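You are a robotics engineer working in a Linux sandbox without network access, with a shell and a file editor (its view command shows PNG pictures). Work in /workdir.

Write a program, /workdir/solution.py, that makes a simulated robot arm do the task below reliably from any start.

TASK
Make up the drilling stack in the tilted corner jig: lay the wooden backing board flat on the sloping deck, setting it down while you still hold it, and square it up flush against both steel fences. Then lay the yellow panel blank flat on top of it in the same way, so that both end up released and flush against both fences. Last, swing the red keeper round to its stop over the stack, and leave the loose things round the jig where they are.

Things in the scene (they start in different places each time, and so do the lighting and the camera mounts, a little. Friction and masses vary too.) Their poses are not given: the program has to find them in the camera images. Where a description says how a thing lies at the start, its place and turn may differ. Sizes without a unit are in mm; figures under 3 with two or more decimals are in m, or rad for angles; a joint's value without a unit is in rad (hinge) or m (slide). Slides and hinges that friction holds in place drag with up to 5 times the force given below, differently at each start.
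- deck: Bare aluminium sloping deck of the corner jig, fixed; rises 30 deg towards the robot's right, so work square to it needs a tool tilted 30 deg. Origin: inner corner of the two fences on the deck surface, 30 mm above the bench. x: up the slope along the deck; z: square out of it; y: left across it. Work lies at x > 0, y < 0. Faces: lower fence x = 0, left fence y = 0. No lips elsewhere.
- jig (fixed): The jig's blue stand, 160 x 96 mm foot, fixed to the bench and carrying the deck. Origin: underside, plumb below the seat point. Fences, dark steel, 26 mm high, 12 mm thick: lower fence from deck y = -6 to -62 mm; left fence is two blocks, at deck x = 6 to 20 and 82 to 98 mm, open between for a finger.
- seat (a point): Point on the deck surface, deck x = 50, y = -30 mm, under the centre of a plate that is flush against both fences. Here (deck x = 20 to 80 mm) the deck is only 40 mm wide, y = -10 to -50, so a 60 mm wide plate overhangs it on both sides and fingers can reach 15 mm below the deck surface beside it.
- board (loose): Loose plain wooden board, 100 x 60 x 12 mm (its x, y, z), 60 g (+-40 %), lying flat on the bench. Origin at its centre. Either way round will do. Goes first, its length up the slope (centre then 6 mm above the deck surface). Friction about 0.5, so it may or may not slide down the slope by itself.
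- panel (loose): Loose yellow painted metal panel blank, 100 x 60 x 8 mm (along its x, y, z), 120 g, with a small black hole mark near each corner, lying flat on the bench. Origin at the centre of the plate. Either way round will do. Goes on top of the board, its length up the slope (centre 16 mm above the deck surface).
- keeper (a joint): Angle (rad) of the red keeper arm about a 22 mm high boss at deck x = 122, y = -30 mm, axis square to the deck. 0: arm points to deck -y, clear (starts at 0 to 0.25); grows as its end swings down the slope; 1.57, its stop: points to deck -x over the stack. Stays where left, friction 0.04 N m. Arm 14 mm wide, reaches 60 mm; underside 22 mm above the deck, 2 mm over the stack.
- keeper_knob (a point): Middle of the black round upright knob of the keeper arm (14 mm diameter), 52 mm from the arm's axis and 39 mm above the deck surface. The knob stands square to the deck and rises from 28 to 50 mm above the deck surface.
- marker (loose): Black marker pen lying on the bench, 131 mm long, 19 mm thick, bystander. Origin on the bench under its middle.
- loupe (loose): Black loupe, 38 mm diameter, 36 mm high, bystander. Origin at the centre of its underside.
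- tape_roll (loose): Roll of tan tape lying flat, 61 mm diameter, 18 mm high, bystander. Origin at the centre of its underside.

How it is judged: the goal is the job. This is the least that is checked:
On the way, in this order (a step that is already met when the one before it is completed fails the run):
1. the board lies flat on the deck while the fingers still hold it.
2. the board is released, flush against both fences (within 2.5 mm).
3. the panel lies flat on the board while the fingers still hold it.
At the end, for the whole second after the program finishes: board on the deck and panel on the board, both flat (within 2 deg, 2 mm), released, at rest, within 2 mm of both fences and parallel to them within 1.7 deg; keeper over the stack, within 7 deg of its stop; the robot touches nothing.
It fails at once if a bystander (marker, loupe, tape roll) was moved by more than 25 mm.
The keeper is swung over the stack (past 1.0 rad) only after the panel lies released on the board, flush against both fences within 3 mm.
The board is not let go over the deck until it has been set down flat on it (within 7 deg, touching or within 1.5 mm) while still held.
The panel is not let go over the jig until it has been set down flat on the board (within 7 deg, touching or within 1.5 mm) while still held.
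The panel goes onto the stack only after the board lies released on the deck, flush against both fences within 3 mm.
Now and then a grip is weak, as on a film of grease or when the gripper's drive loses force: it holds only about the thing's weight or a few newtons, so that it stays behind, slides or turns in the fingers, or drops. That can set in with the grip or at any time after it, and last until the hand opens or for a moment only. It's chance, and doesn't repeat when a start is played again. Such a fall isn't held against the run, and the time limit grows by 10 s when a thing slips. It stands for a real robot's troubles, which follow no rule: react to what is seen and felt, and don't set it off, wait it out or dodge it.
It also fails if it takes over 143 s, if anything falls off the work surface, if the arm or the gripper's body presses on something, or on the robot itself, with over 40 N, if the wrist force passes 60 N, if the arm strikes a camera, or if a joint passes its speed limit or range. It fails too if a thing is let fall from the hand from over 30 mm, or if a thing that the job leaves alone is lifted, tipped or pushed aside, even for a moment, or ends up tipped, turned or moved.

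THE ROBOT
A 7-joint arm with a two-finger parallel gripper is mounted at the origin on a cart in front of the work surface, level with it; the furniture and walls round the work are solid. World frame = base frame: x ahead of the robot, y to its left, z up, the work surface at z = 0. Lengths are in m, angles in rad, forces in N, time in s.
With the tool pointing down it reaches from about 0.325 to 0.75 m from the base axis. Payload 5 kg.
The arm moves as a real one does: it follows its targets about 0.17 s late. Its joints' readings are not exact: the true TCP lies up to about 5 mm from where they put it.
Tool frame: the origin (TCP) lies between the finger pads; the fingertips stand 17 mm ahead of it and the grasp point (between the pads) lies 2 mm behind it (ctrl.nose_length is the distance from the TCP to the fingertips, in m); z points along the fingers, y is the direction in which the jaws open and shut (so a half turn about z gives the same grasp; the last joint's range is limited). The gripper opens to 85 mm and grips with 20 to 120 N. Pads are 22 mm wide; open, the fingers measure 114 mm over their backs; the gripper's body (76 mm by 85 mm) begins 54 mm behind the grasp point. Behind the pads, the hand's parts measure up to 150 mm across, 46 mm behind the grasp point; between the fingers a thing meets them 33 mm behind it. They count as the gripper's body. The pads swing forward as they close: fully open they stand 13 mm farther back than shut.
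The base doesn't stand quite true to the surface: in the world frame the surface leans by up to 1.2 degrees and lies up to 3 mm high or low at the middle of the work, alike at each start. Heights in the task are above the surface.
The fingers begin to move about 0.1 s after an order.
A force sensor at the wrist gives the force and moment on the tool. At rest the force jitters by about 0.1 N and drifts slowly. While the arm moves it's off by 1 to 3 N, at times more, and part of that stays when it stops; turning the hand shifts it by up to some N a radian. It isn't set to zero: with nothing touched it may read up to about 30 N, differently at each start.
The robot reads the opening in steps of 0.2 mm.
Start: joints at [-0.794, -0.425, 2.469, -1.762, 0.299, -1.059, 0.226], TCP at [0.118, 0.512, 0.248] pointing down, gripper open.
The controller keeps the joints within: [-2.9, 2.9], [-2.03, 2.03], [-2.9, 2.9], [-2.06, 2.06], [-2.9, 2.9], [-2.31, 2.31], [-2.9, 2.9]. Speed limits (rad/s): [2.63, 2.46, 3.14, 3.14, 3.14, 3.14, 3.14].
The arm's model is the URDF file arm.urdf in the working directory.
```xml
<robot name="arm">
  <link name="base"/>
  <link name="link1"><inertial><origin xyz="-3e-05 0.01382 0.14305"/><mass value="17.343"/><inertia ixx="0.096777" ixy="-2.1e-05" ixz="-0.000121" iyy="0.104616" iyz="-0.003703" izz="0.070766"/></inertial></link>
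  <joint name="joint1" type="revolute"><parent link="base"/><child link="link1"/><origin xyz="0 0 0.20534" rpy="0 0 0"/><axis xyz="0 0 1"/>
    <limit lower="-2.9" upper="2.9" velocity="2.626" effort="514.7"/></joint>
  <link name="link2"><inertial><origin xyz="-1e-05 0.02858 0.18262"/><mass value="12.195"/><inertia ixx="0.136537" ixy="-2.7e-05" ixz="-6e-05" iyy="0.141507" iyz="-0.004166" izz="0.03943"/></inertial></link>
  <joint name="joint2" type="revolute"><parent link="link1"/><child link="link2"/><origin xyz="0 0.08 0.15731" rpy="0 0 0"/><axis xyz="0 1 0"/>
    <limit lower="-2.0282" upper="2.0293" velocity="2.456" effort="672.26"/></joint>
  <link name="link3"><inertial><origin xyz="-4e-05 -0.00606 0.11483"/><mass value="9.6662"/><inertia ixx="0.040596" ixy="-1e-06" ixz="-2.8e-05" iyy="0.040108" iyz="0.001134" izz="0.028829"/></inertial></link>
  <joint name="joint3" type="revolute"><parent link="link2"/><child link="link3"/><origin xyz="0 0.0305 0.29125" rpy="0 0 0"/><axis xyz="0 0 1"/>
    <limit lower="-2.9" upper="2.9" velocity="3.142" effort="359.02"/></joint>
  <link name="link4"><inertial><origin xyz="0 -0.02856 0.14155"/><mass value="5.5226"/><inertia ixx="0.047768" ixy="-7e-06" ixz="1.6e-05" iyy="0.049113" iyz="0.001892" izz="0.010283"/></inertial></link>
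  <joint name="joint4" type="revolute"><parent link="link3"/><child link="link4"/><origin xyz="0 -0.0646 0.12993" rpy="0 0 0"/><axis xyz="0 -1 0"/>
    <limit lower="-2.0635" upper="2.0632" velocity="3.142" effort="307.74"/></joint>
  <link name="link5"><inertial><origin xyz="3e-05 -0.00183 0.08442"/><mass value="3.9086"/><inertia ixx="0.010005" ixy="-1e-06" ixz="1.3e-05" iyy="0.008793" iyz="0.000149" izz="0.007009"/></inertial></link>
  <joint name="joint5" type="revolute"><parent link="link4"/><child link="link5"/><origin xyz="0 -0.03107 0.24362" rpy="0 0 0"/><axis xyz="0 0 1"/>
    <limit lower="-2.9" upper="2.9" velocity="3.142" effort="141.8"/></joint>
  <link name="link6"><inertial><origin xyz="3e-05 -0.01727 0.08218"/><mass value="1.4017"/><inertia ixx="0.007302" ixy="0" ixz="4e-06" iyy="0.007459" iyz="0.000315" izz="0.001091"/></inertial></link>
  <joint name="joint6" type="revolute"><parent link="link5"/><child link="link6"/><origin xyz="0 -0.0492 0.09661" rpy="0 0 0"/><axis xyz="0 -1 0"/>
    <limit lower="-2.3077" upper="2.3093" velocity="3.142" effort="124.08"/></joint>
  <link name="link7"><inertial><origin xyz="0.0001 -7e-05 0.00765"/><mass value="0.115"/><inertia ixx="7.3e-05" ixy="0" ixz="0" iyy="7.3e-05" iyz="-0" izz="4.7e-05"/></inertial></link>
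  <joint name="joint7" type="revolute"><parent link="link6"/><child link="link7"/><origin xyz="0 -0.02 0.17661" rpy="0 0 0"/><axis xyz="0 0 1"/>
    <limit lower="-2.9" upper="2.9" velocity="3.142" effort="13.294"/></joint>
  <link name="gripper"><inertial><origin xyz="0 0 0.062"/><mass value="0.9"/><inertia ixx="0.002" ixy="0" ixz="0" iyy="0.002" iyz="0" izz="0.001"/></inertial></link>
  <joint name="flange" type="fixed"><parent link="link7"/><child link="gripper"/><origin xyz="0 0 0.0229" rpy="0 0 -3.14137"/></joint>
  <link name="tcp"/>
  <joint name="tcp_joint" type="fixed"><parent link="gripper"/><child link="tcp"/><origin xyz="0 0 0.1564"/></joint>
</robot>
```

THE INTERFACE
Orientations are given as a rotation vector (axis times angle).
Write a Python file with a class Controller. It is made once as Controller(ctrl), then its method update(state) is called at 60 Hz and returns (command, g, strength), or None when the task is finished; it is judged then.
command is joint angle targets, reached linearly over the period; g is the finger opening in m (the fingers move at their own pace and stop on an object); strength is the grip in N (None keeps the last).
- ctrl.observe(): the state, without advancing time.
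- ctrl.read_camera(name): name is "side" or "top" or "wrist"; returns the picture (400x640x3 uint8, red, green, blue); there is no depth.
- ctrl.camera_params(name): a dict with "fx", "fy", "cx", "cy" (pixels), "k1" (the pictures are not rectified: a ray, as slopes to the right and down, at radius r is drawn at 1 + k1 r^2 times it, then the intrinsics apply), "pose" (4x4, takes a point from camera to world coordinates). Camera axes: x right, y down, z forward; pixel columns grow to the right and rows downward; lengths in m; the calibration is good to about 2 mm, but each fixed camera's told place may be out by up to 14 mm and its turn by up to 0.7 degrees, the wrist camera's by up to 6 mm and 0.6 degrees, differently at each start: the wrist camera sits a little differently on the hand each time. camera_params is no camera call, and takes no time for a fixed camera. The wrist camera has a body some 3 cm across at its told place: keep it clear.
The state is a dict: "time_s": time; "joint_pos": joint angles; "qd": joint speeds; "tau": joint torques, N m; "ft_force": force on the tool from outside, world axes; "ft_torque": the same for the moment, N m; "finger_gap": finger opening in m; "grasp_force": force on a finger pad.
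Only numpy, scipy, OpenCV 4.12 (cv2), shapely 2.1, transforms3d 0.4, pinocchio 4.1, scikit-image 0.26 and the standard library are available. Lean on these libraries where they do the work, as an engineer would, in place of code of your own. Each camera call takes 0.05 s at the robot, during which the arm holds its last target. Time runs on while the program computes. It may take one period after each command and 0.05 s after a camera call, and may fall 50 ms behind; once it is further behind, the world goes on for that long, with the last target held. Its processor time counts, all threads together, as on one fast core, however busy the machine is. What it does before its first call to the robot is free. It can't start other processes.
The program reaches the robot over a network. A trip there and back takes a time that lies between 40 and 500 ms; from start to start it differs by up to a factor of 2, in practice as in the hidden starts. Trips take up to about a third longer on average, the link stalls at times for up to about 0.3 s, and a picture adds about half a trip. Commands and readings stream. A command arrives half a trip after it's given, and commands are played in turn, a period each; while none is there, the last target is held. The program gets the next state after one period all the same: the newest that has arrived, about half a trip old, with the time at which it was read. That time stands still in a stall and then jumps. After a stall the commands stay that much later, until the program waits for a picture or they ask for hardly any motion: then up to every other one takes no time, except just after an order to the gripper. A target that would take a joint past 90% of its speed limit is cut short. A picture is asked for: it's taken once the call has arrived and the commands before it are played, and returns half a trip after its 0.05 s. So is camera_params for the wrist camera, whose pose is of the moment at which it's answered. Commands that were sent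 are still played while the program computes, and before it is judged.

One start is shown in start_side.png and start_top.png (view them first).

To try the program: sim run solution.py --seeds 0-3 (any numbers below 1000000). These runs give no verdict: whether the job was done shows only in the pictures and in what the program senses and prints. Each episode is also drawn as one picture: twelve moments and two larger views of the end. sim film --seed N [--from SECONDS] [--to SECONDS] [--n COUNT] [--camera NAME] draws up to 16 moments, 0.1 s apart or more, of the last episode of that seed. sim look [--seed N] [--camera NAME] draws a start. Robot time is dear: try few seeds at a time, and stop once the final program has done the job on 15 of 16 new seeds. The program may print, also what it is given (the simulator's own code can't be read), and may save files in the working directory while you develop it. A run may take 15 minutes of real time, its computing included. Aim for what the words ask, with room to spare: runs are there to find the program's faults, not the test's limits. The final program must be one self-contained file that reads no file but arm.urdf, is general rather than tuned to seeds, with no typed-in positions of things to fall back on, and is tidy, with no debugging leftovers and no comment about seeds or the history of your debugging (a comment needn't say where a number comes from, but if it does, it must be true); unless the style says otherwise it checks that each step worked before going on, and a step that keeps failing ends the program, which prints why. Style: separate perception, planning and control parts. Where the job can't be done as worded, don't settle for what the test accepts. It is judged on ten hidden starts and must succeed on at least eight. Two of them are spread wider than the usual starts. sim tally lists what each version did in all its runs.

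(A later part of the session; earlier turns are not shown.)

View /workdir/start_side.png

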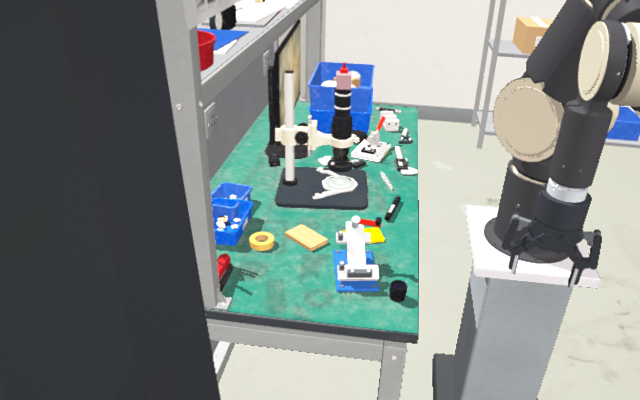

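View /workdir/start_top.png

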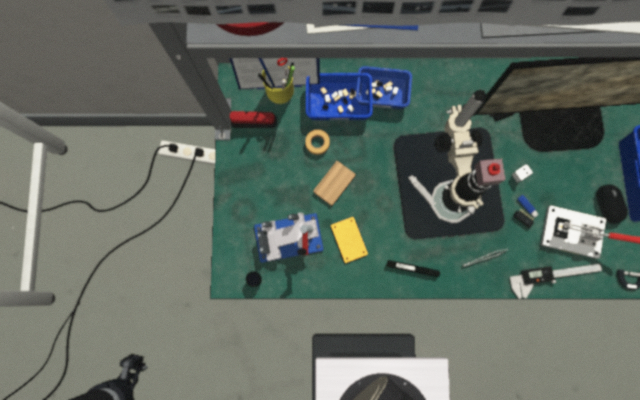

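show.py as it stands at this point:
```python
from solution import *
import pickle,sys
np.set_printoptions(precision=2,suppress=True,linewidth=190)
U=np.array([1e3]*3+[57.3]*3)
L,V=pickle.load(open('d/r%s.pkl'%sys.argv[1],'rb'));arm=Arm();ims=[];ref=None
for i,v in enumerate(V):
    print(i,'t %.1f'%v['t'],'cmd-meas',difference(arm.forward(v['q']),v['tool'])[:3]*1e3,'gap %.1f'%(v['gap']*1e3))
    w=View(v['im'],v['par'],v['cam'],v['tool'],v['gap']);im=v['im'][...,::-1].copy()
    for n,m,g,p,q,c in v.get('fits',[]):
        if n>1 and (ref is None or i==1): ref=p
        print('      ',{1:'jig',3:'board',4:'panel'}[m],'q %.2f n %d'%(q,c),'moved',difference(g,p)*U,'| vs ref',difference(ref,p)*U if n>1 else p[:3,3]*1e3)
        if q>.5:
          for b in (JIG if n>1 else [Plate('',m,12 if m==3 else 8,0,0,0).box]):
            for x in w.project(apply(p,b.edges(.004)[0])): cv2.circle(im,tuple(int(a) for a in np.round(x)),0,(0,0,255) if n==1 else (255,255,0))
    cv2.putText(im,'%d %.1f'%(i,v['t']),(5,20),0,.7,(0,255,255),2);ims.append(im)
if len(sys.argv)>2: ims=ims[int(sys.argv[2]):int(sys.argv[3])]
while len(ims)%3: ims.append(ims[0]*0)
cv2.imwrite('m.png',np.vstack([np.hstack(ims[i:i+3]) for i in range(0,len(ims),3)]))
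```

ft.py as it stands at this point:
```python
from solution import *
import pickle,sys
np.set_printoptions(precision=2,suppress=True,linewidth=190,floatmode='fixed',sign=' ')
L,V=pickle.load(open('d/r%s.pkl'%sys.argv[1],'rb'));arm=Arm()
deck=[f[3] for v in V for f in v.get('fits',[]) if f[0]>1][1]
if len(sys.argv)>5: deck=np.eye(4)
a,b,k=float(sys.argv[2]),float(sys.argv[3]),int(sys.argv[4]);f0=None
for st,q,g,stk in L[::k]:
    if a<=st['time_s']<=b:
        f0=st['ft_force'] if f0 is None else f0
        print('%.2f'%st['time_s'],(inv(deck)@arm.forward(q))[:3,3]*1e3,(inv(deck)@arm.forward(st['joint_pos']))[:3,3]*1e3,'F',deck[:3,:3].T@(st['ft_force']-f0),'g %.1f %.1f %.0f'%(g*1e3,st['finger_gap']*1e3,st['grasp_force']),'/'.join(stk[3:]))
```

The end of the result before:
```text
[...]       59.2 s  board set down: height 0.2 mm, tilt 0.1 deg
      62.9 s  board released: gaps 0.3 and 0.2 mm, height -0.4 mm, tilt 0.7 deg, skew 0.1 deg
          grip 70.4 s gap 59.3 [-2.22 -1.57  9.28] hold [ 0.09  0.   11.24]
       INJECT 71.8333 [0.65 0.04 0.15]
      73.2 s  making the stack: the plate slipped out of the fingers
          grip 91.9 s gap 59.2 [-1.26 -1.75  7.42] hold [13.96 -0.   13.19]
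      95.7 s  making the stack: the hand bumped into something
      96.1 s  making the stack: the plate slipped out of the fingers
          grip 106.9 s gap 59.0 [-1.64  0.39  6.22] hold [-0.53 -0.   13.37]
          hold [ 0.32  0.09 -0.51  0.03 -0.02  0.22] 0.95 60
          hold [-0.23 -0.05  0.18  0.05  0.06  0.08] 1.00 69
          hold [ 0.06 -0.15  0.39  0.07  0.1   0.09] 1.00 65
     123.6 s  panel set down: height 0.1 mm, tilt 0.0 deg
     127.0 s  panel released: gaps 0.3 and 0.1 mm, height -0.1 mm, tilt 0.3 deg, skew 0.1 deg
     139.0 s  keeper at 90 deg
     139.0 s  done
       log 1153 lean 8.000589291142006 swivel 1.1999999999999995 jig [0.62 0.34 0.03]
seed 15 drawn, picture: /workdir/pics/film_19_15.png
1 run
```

```bash
cd /workdir; python show.py 1650 9 18 >/dev/null; cp m.png m1.png; python show.py 3744 3 15 > /dev/null; cp m.png m2.png; python show.py 1153 2 20 > s3.txt; cp m.png m3.png
```

View /workdir/m1.png

View /workdir/m2.png

View /workdir/m3.png

View /workdir/pics/film_17_13.png

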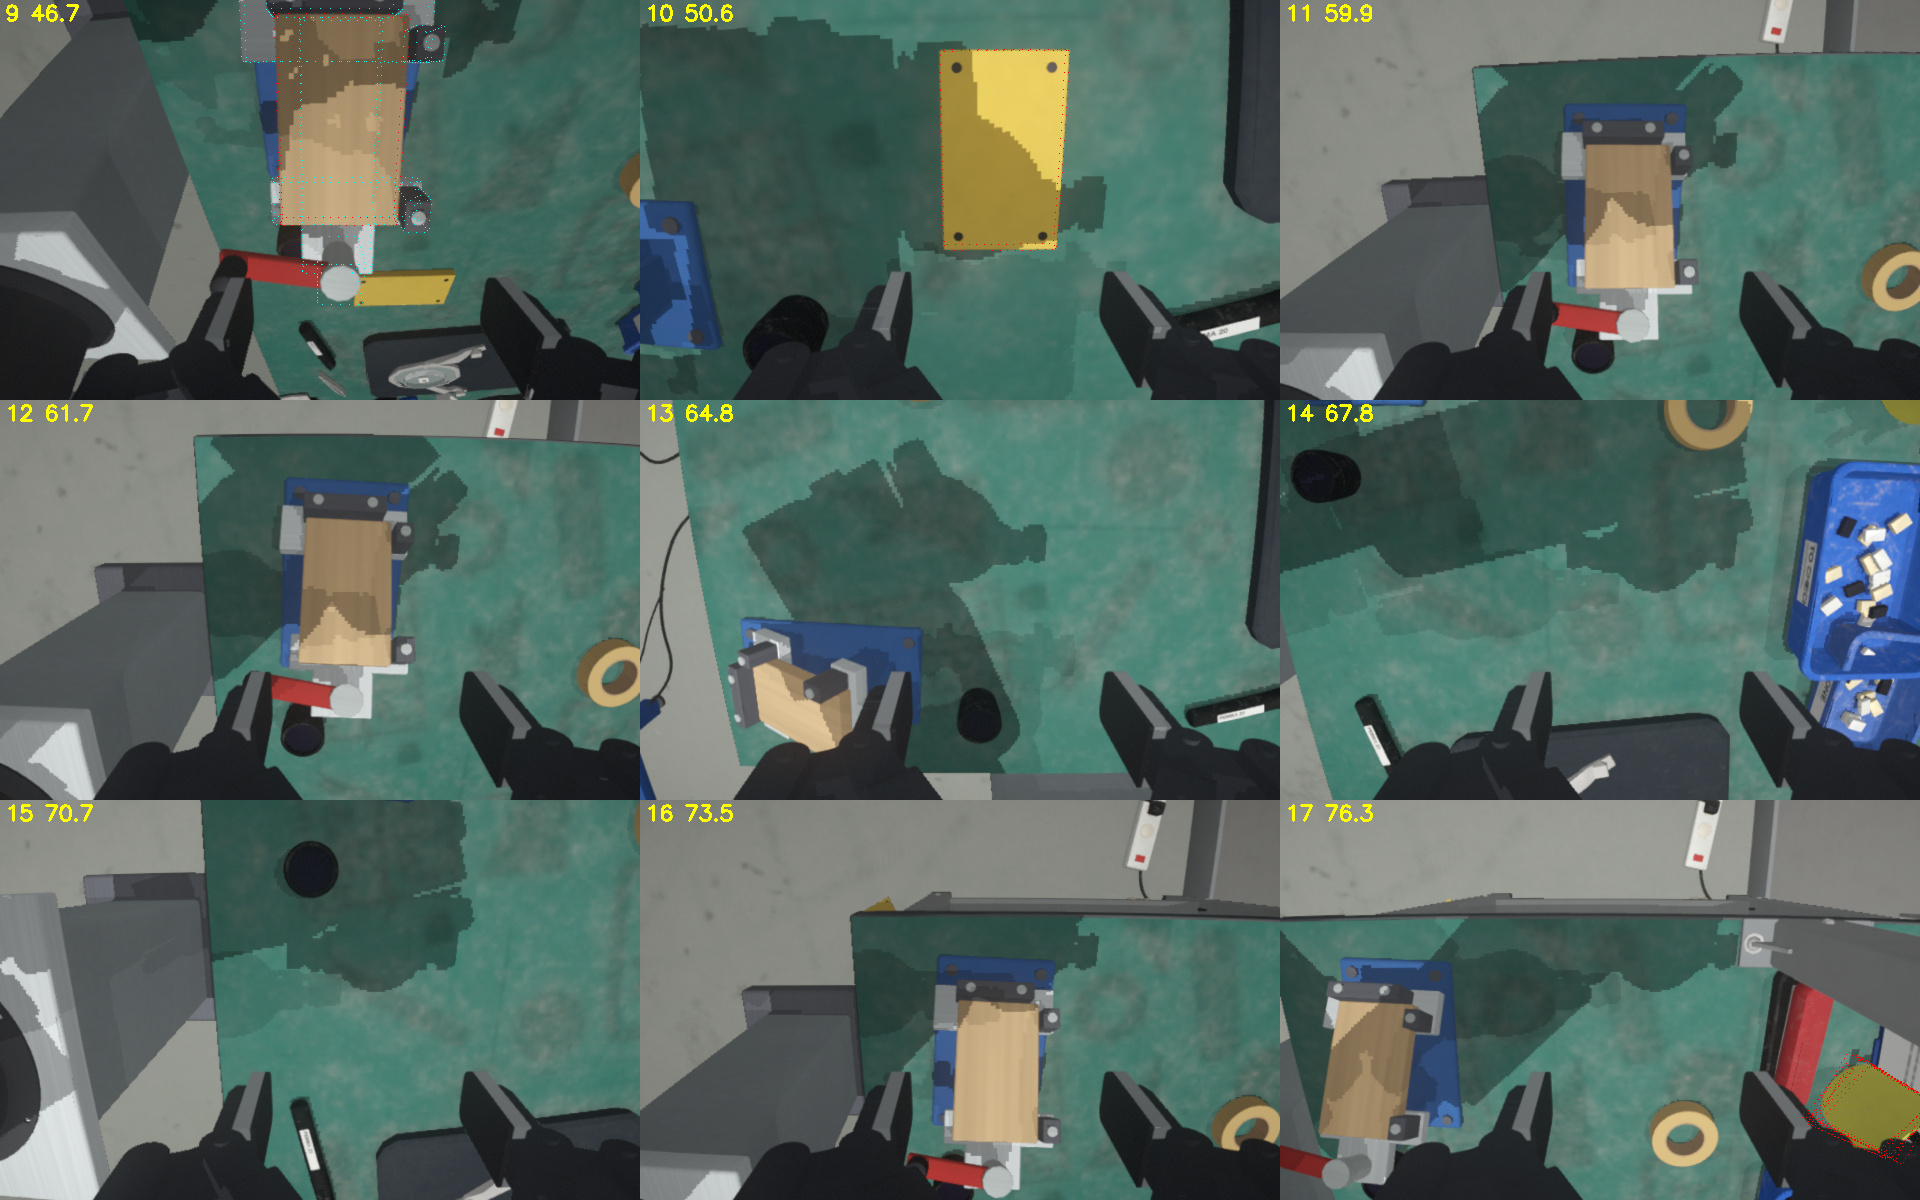

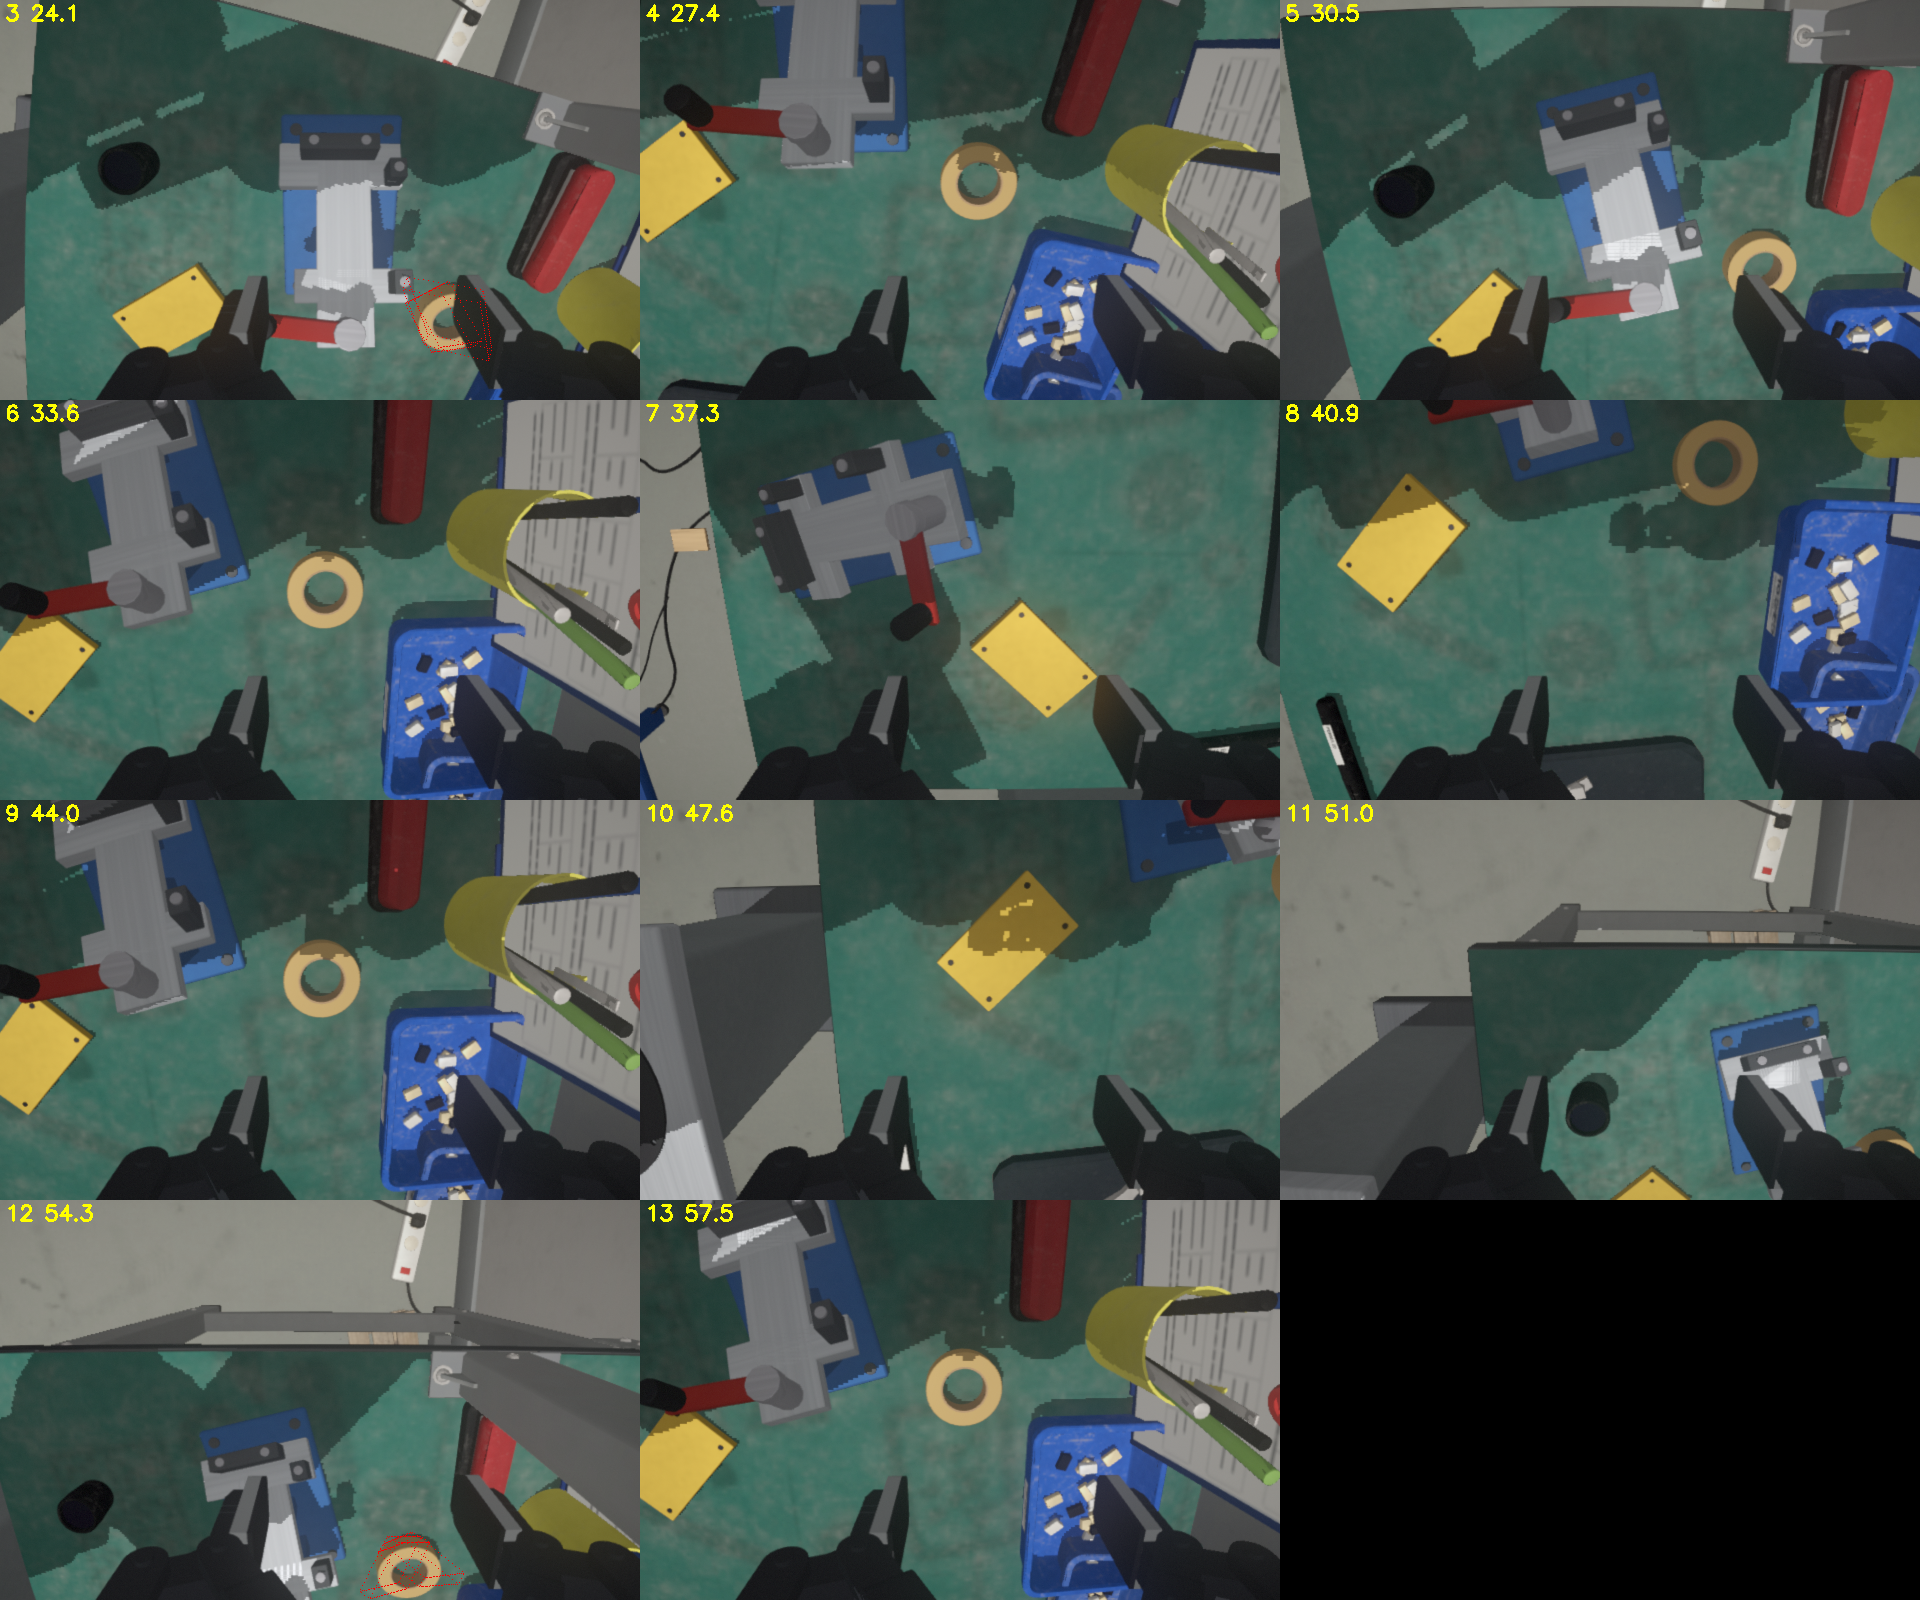

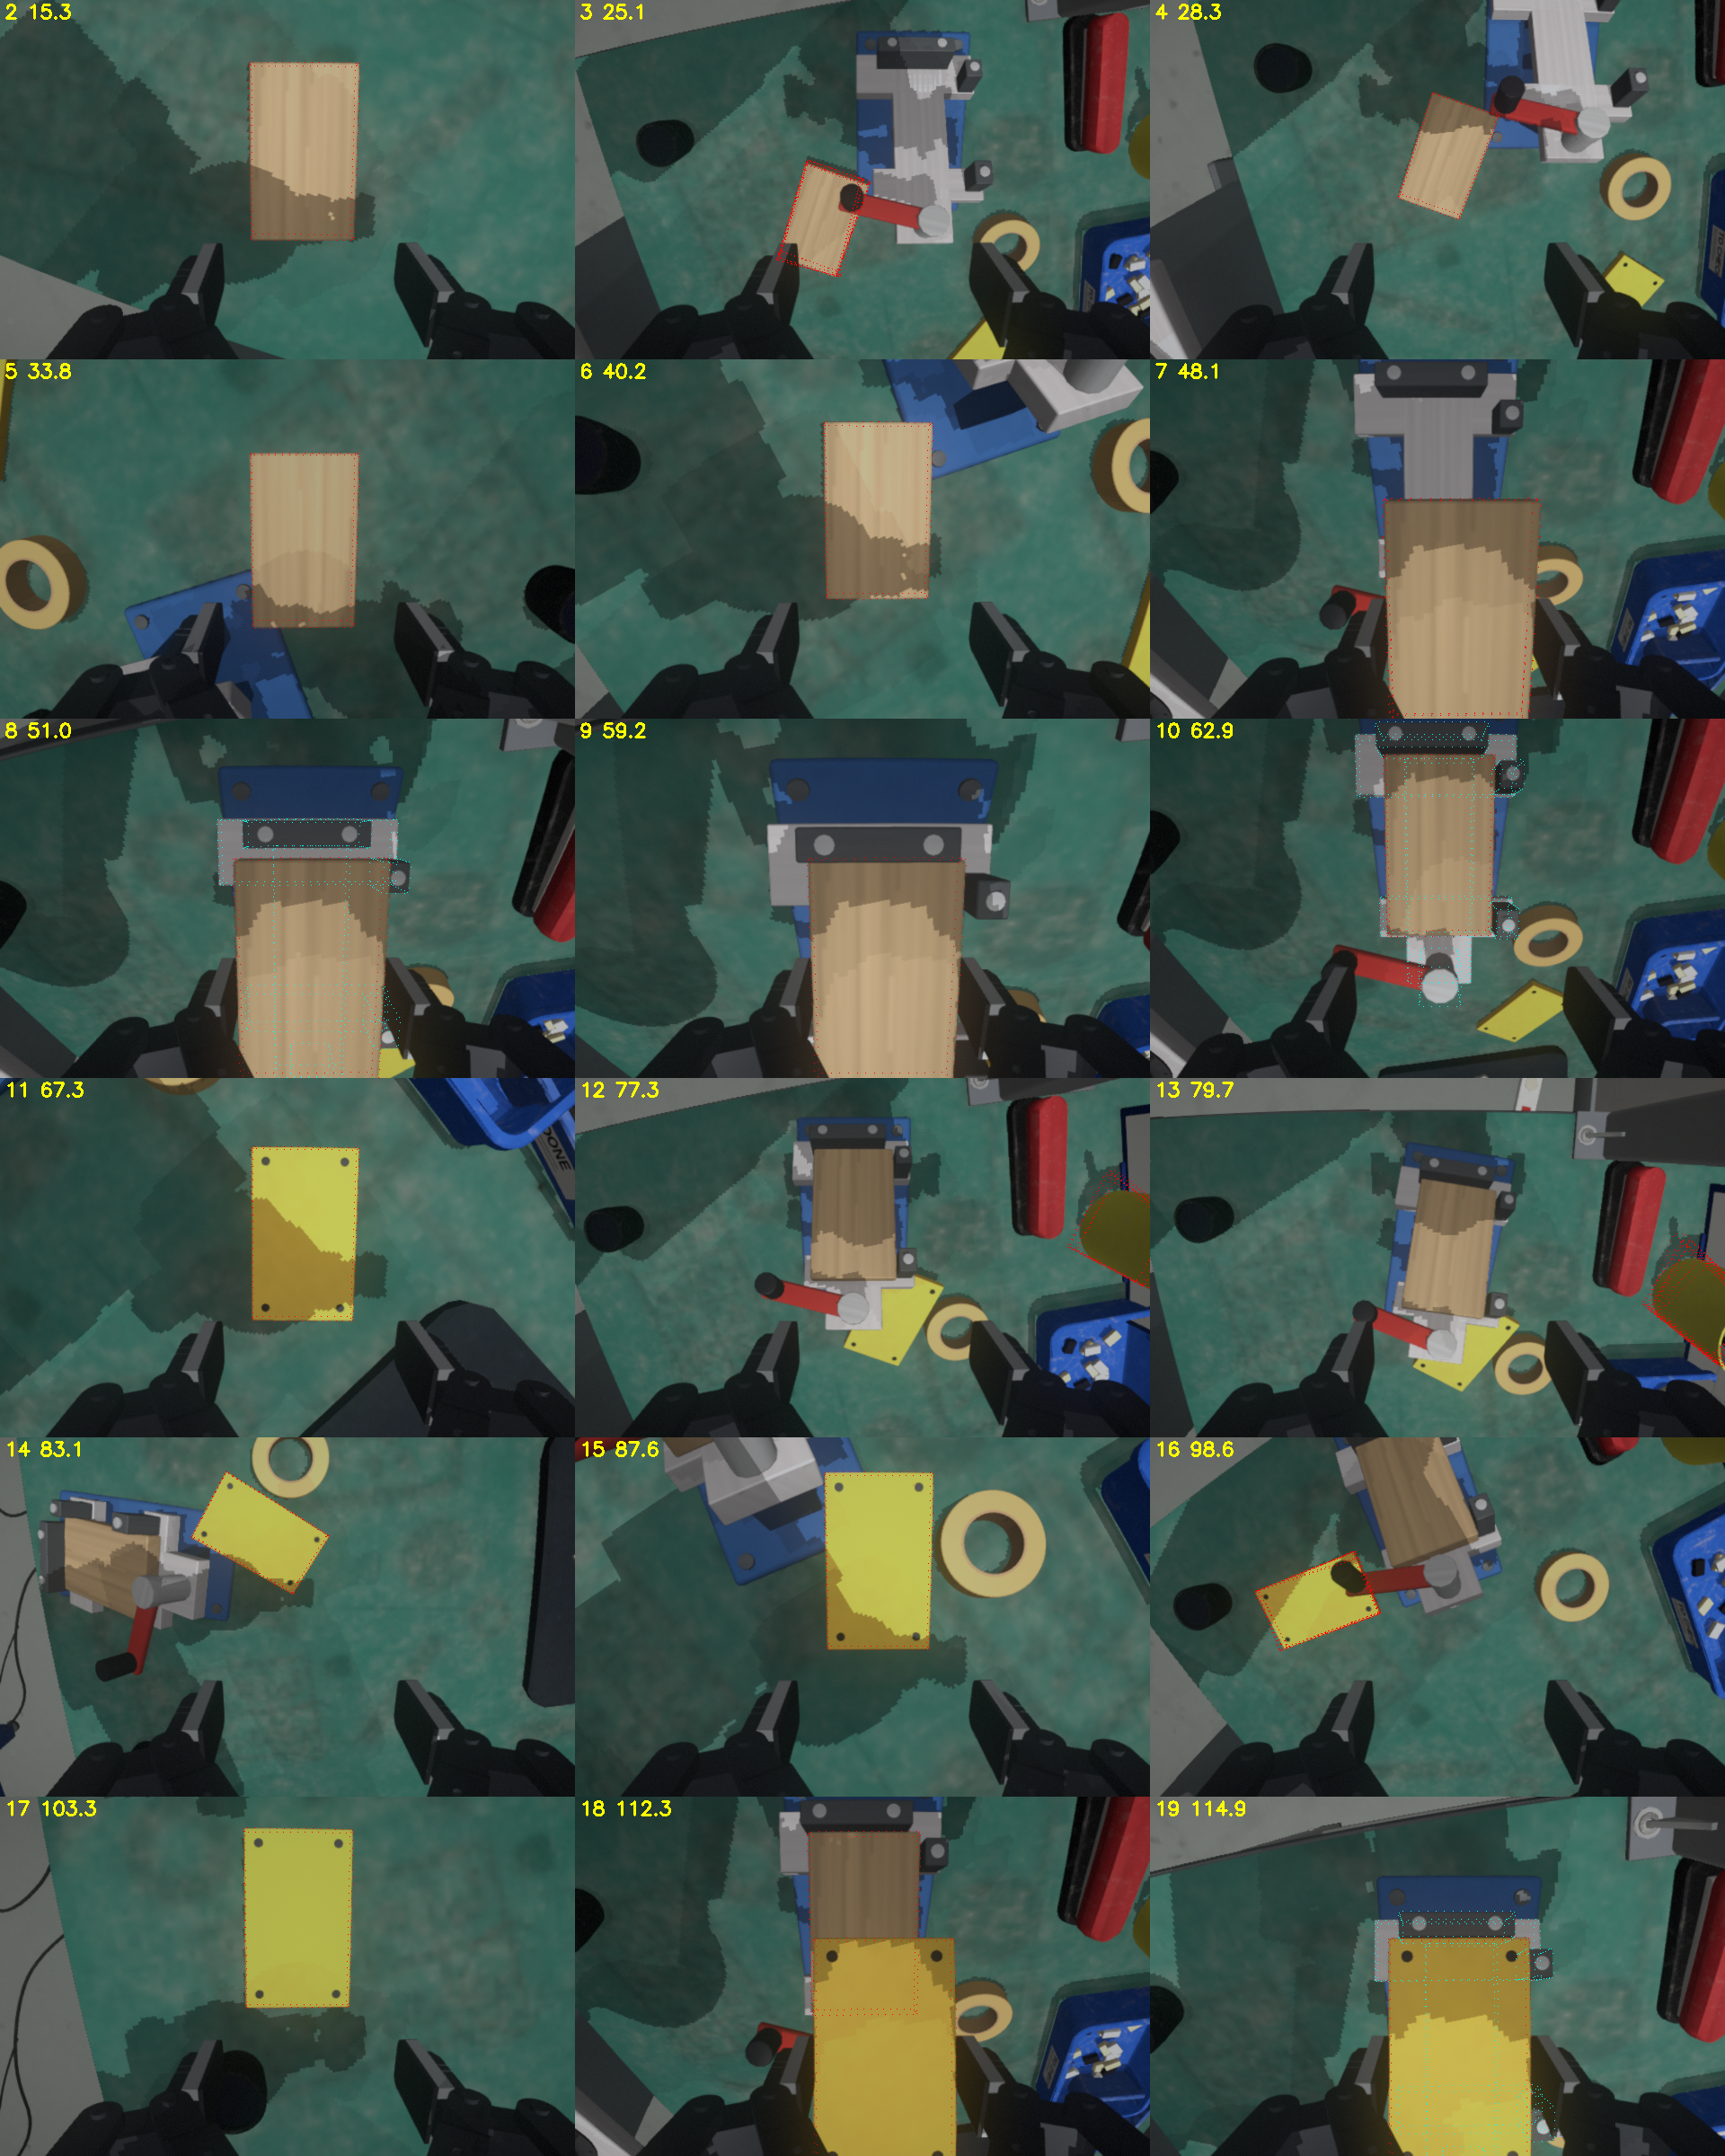

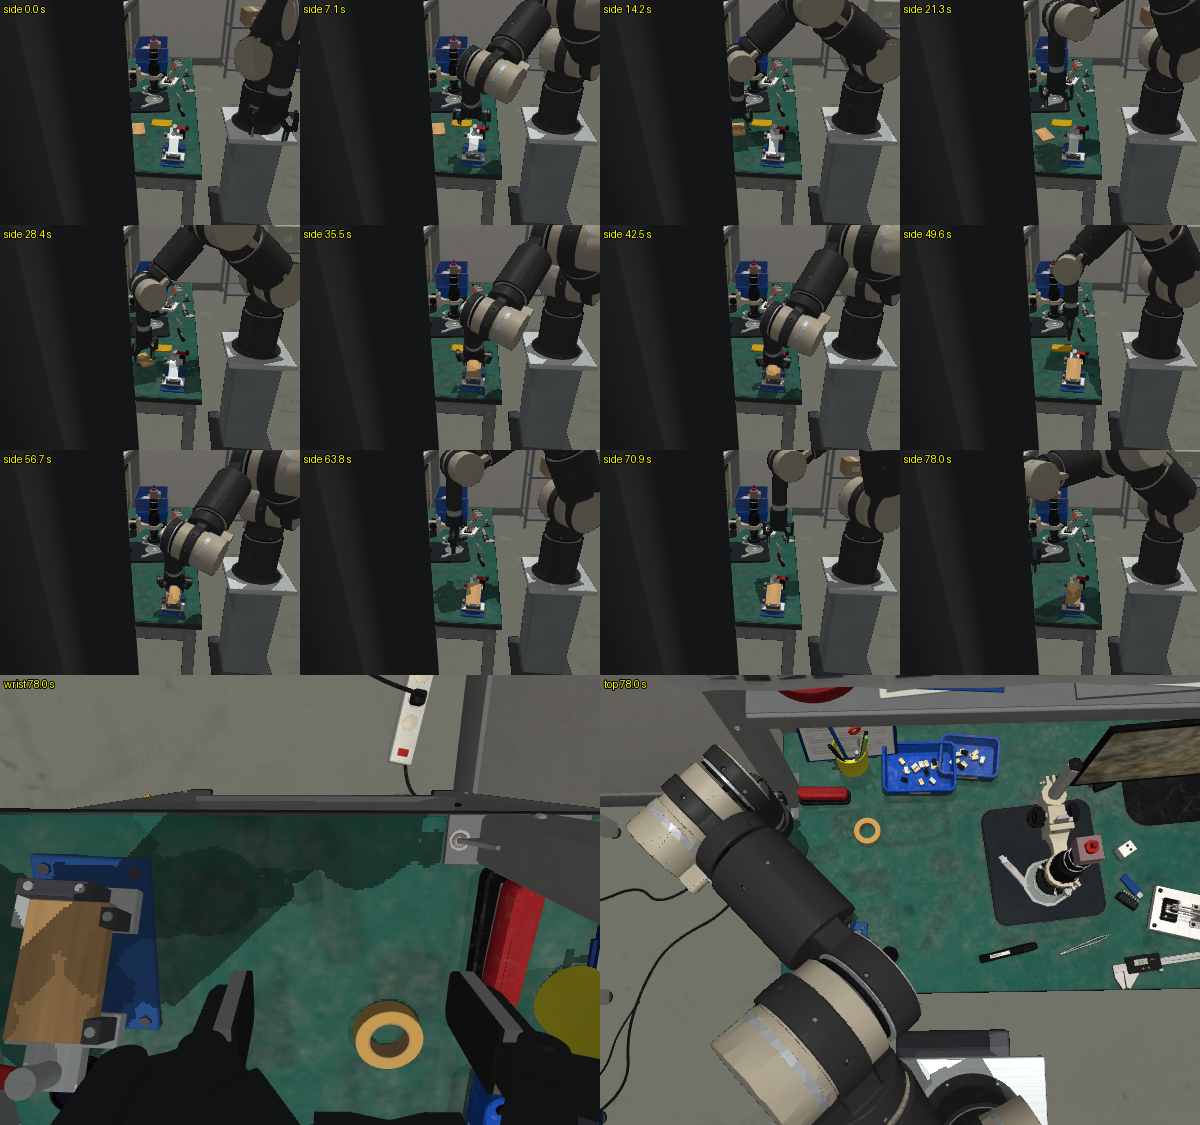

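```bash
cd /workdir; sim film --seed 14 --from 19.3 --to 20.4 --n 12 --camera top; sim film --seed 15 --from 90.5 --to 96 --n 12 --camera wrist; python ft.py 1153 94 96 6
```

```text
picture: /workdir/pics/part_3_14.png
picture: /workdir/pics/part_4_15.png
94.08 [121.68 -31.22 117.67] [196.68 -16.15  71.95] F [ 0.00  0.00  0.00] g 45.0 58.7 26 stack/bring/travel/move/play/back_off
94.19 [121.68 -31.27 117.58] [184.82 -17.21  81.87] F [ 2.73  7.35  6.82] g 45.0 58.7 22 stack/bring/travel/move/play/back_off
94.28 [121.72 -31.81 116.65] [172.50 -19.46  90.76] F [-8.00  5.45  9.27] g 45.0 58.7 18 stack/bring/travel/move/play/back_off
94.39 [121.90 -33.68 113.43] [153.36 -25.27 101.56] F [-30.28  -4.30  -9.97] g 45.0 50.9 0 stack/bring/travel/move/play/back_off
94.50 [122.61 -37.71 106.41] [138.24 -28.60 108.77] F [-30.70  -3.67 -11.06] g 45.0 45.1 0 stack/bring/travel/move/play/back_off
94.57 [124.77 -43.98  95.16] [130.57 -30.18 112.19] F [-30.13  -4.36 -10.92] g 45.0 45.1 0 stack/bring/travel/move/play/back_off
94.70 [129.54 -51.02  81.29] [118.60 -34.08 113.88] F [-30.81  -4.05 -10.46] g 45.0 45.1 0 stack/bring/travel/move/play/back_off
94.78 [137.76 -55.95  67.85] [118.83 -33.63 112.63] F [-30.68  -3.91 -11.05] g 45.0 45.1 0 stack/bring/travel/move/play/back_off
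94.90 [149.57 -55.66  57.79] [123.75 -30.93 115.60] F [-29.19  -3.71 -10.37] g 45.0 45.1 0 stack/bring/travel/move/play/back_off
95.00 [164.57 -48.80  52.40] [124.72 -31.80 116.98] F [-30.01  -3.58  -9.65] g 45.0 45.1 0 stack/bring/travel/move/play/back_off
95.10 [181.53 -37.10  51.02] [124.32 -36.23 110.62] F [-30.01  -3.97 -10.23] g 45.0 45.1 0 stack/bring/travel/move/play/back_off
95.20 [197.83 -24.56  51.89] [125.13 -42.76  98.42] F [-30.23  -3.53 -10.25] g 45.0 45.1 0 stack/bring/travel/move/play/back_off
95.29 [210.27 -14.91  53.26] [128.67 -49.18  85.35] F [-29.98  -3.99 -10.86] g 45.0 45.1 0 stack/bring/travel/move/play/back_off
95.40 [217.33  -9.53  54.20] [137.17 -54.62  71.09] F [-30.63  -4.06 -11.48] g 45.0 45.1 0 stack/bring/travel/move/play/back_off
95.48 [220.07  -7.46  54.59] [146.87 -55.16  62.71] F [-30.93  -4.67 -10.91] g 45.0 45.1 0 stack/bring/travel/move/play/back_off
95.59 [220.60  -7.06  54.66] [162.99 -49.48  56.40] F [-30.33  -3.36 -11.12] g 45.0 45.1 0 stack/bring/travel/move/play/back_off
95.70 [220.61  -7.05  54.66] [181.71 -37.86  54.85] F [-29.88  -3.81 -11.21] g 45.0 45.1 0 stack/bring/travel/move/play/back_off
95.80 [220.62  -7.05  54.67] [198.68 -25.55  56.00] F [-29.77  -3.06 -11.35] g 45.0 45.1 0 put_back/travel/move/play
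95.87 [220.64  -7.05  54.72] [208.22 -18.41  57.22] F [-29.69  -4.22 -10.39] g 45.0 45.1 0 put_back/travel/move/play
96.00 [220.68  -7.06  54.77] [220.17  -9.21  58.99] F [-29.98  -3.17 -11.29] g 45.0 45.1 0 put_back/travel/move/play
```

View /workdir/pics/part_3_14.png

View /workdir/pics/part_4_15.png

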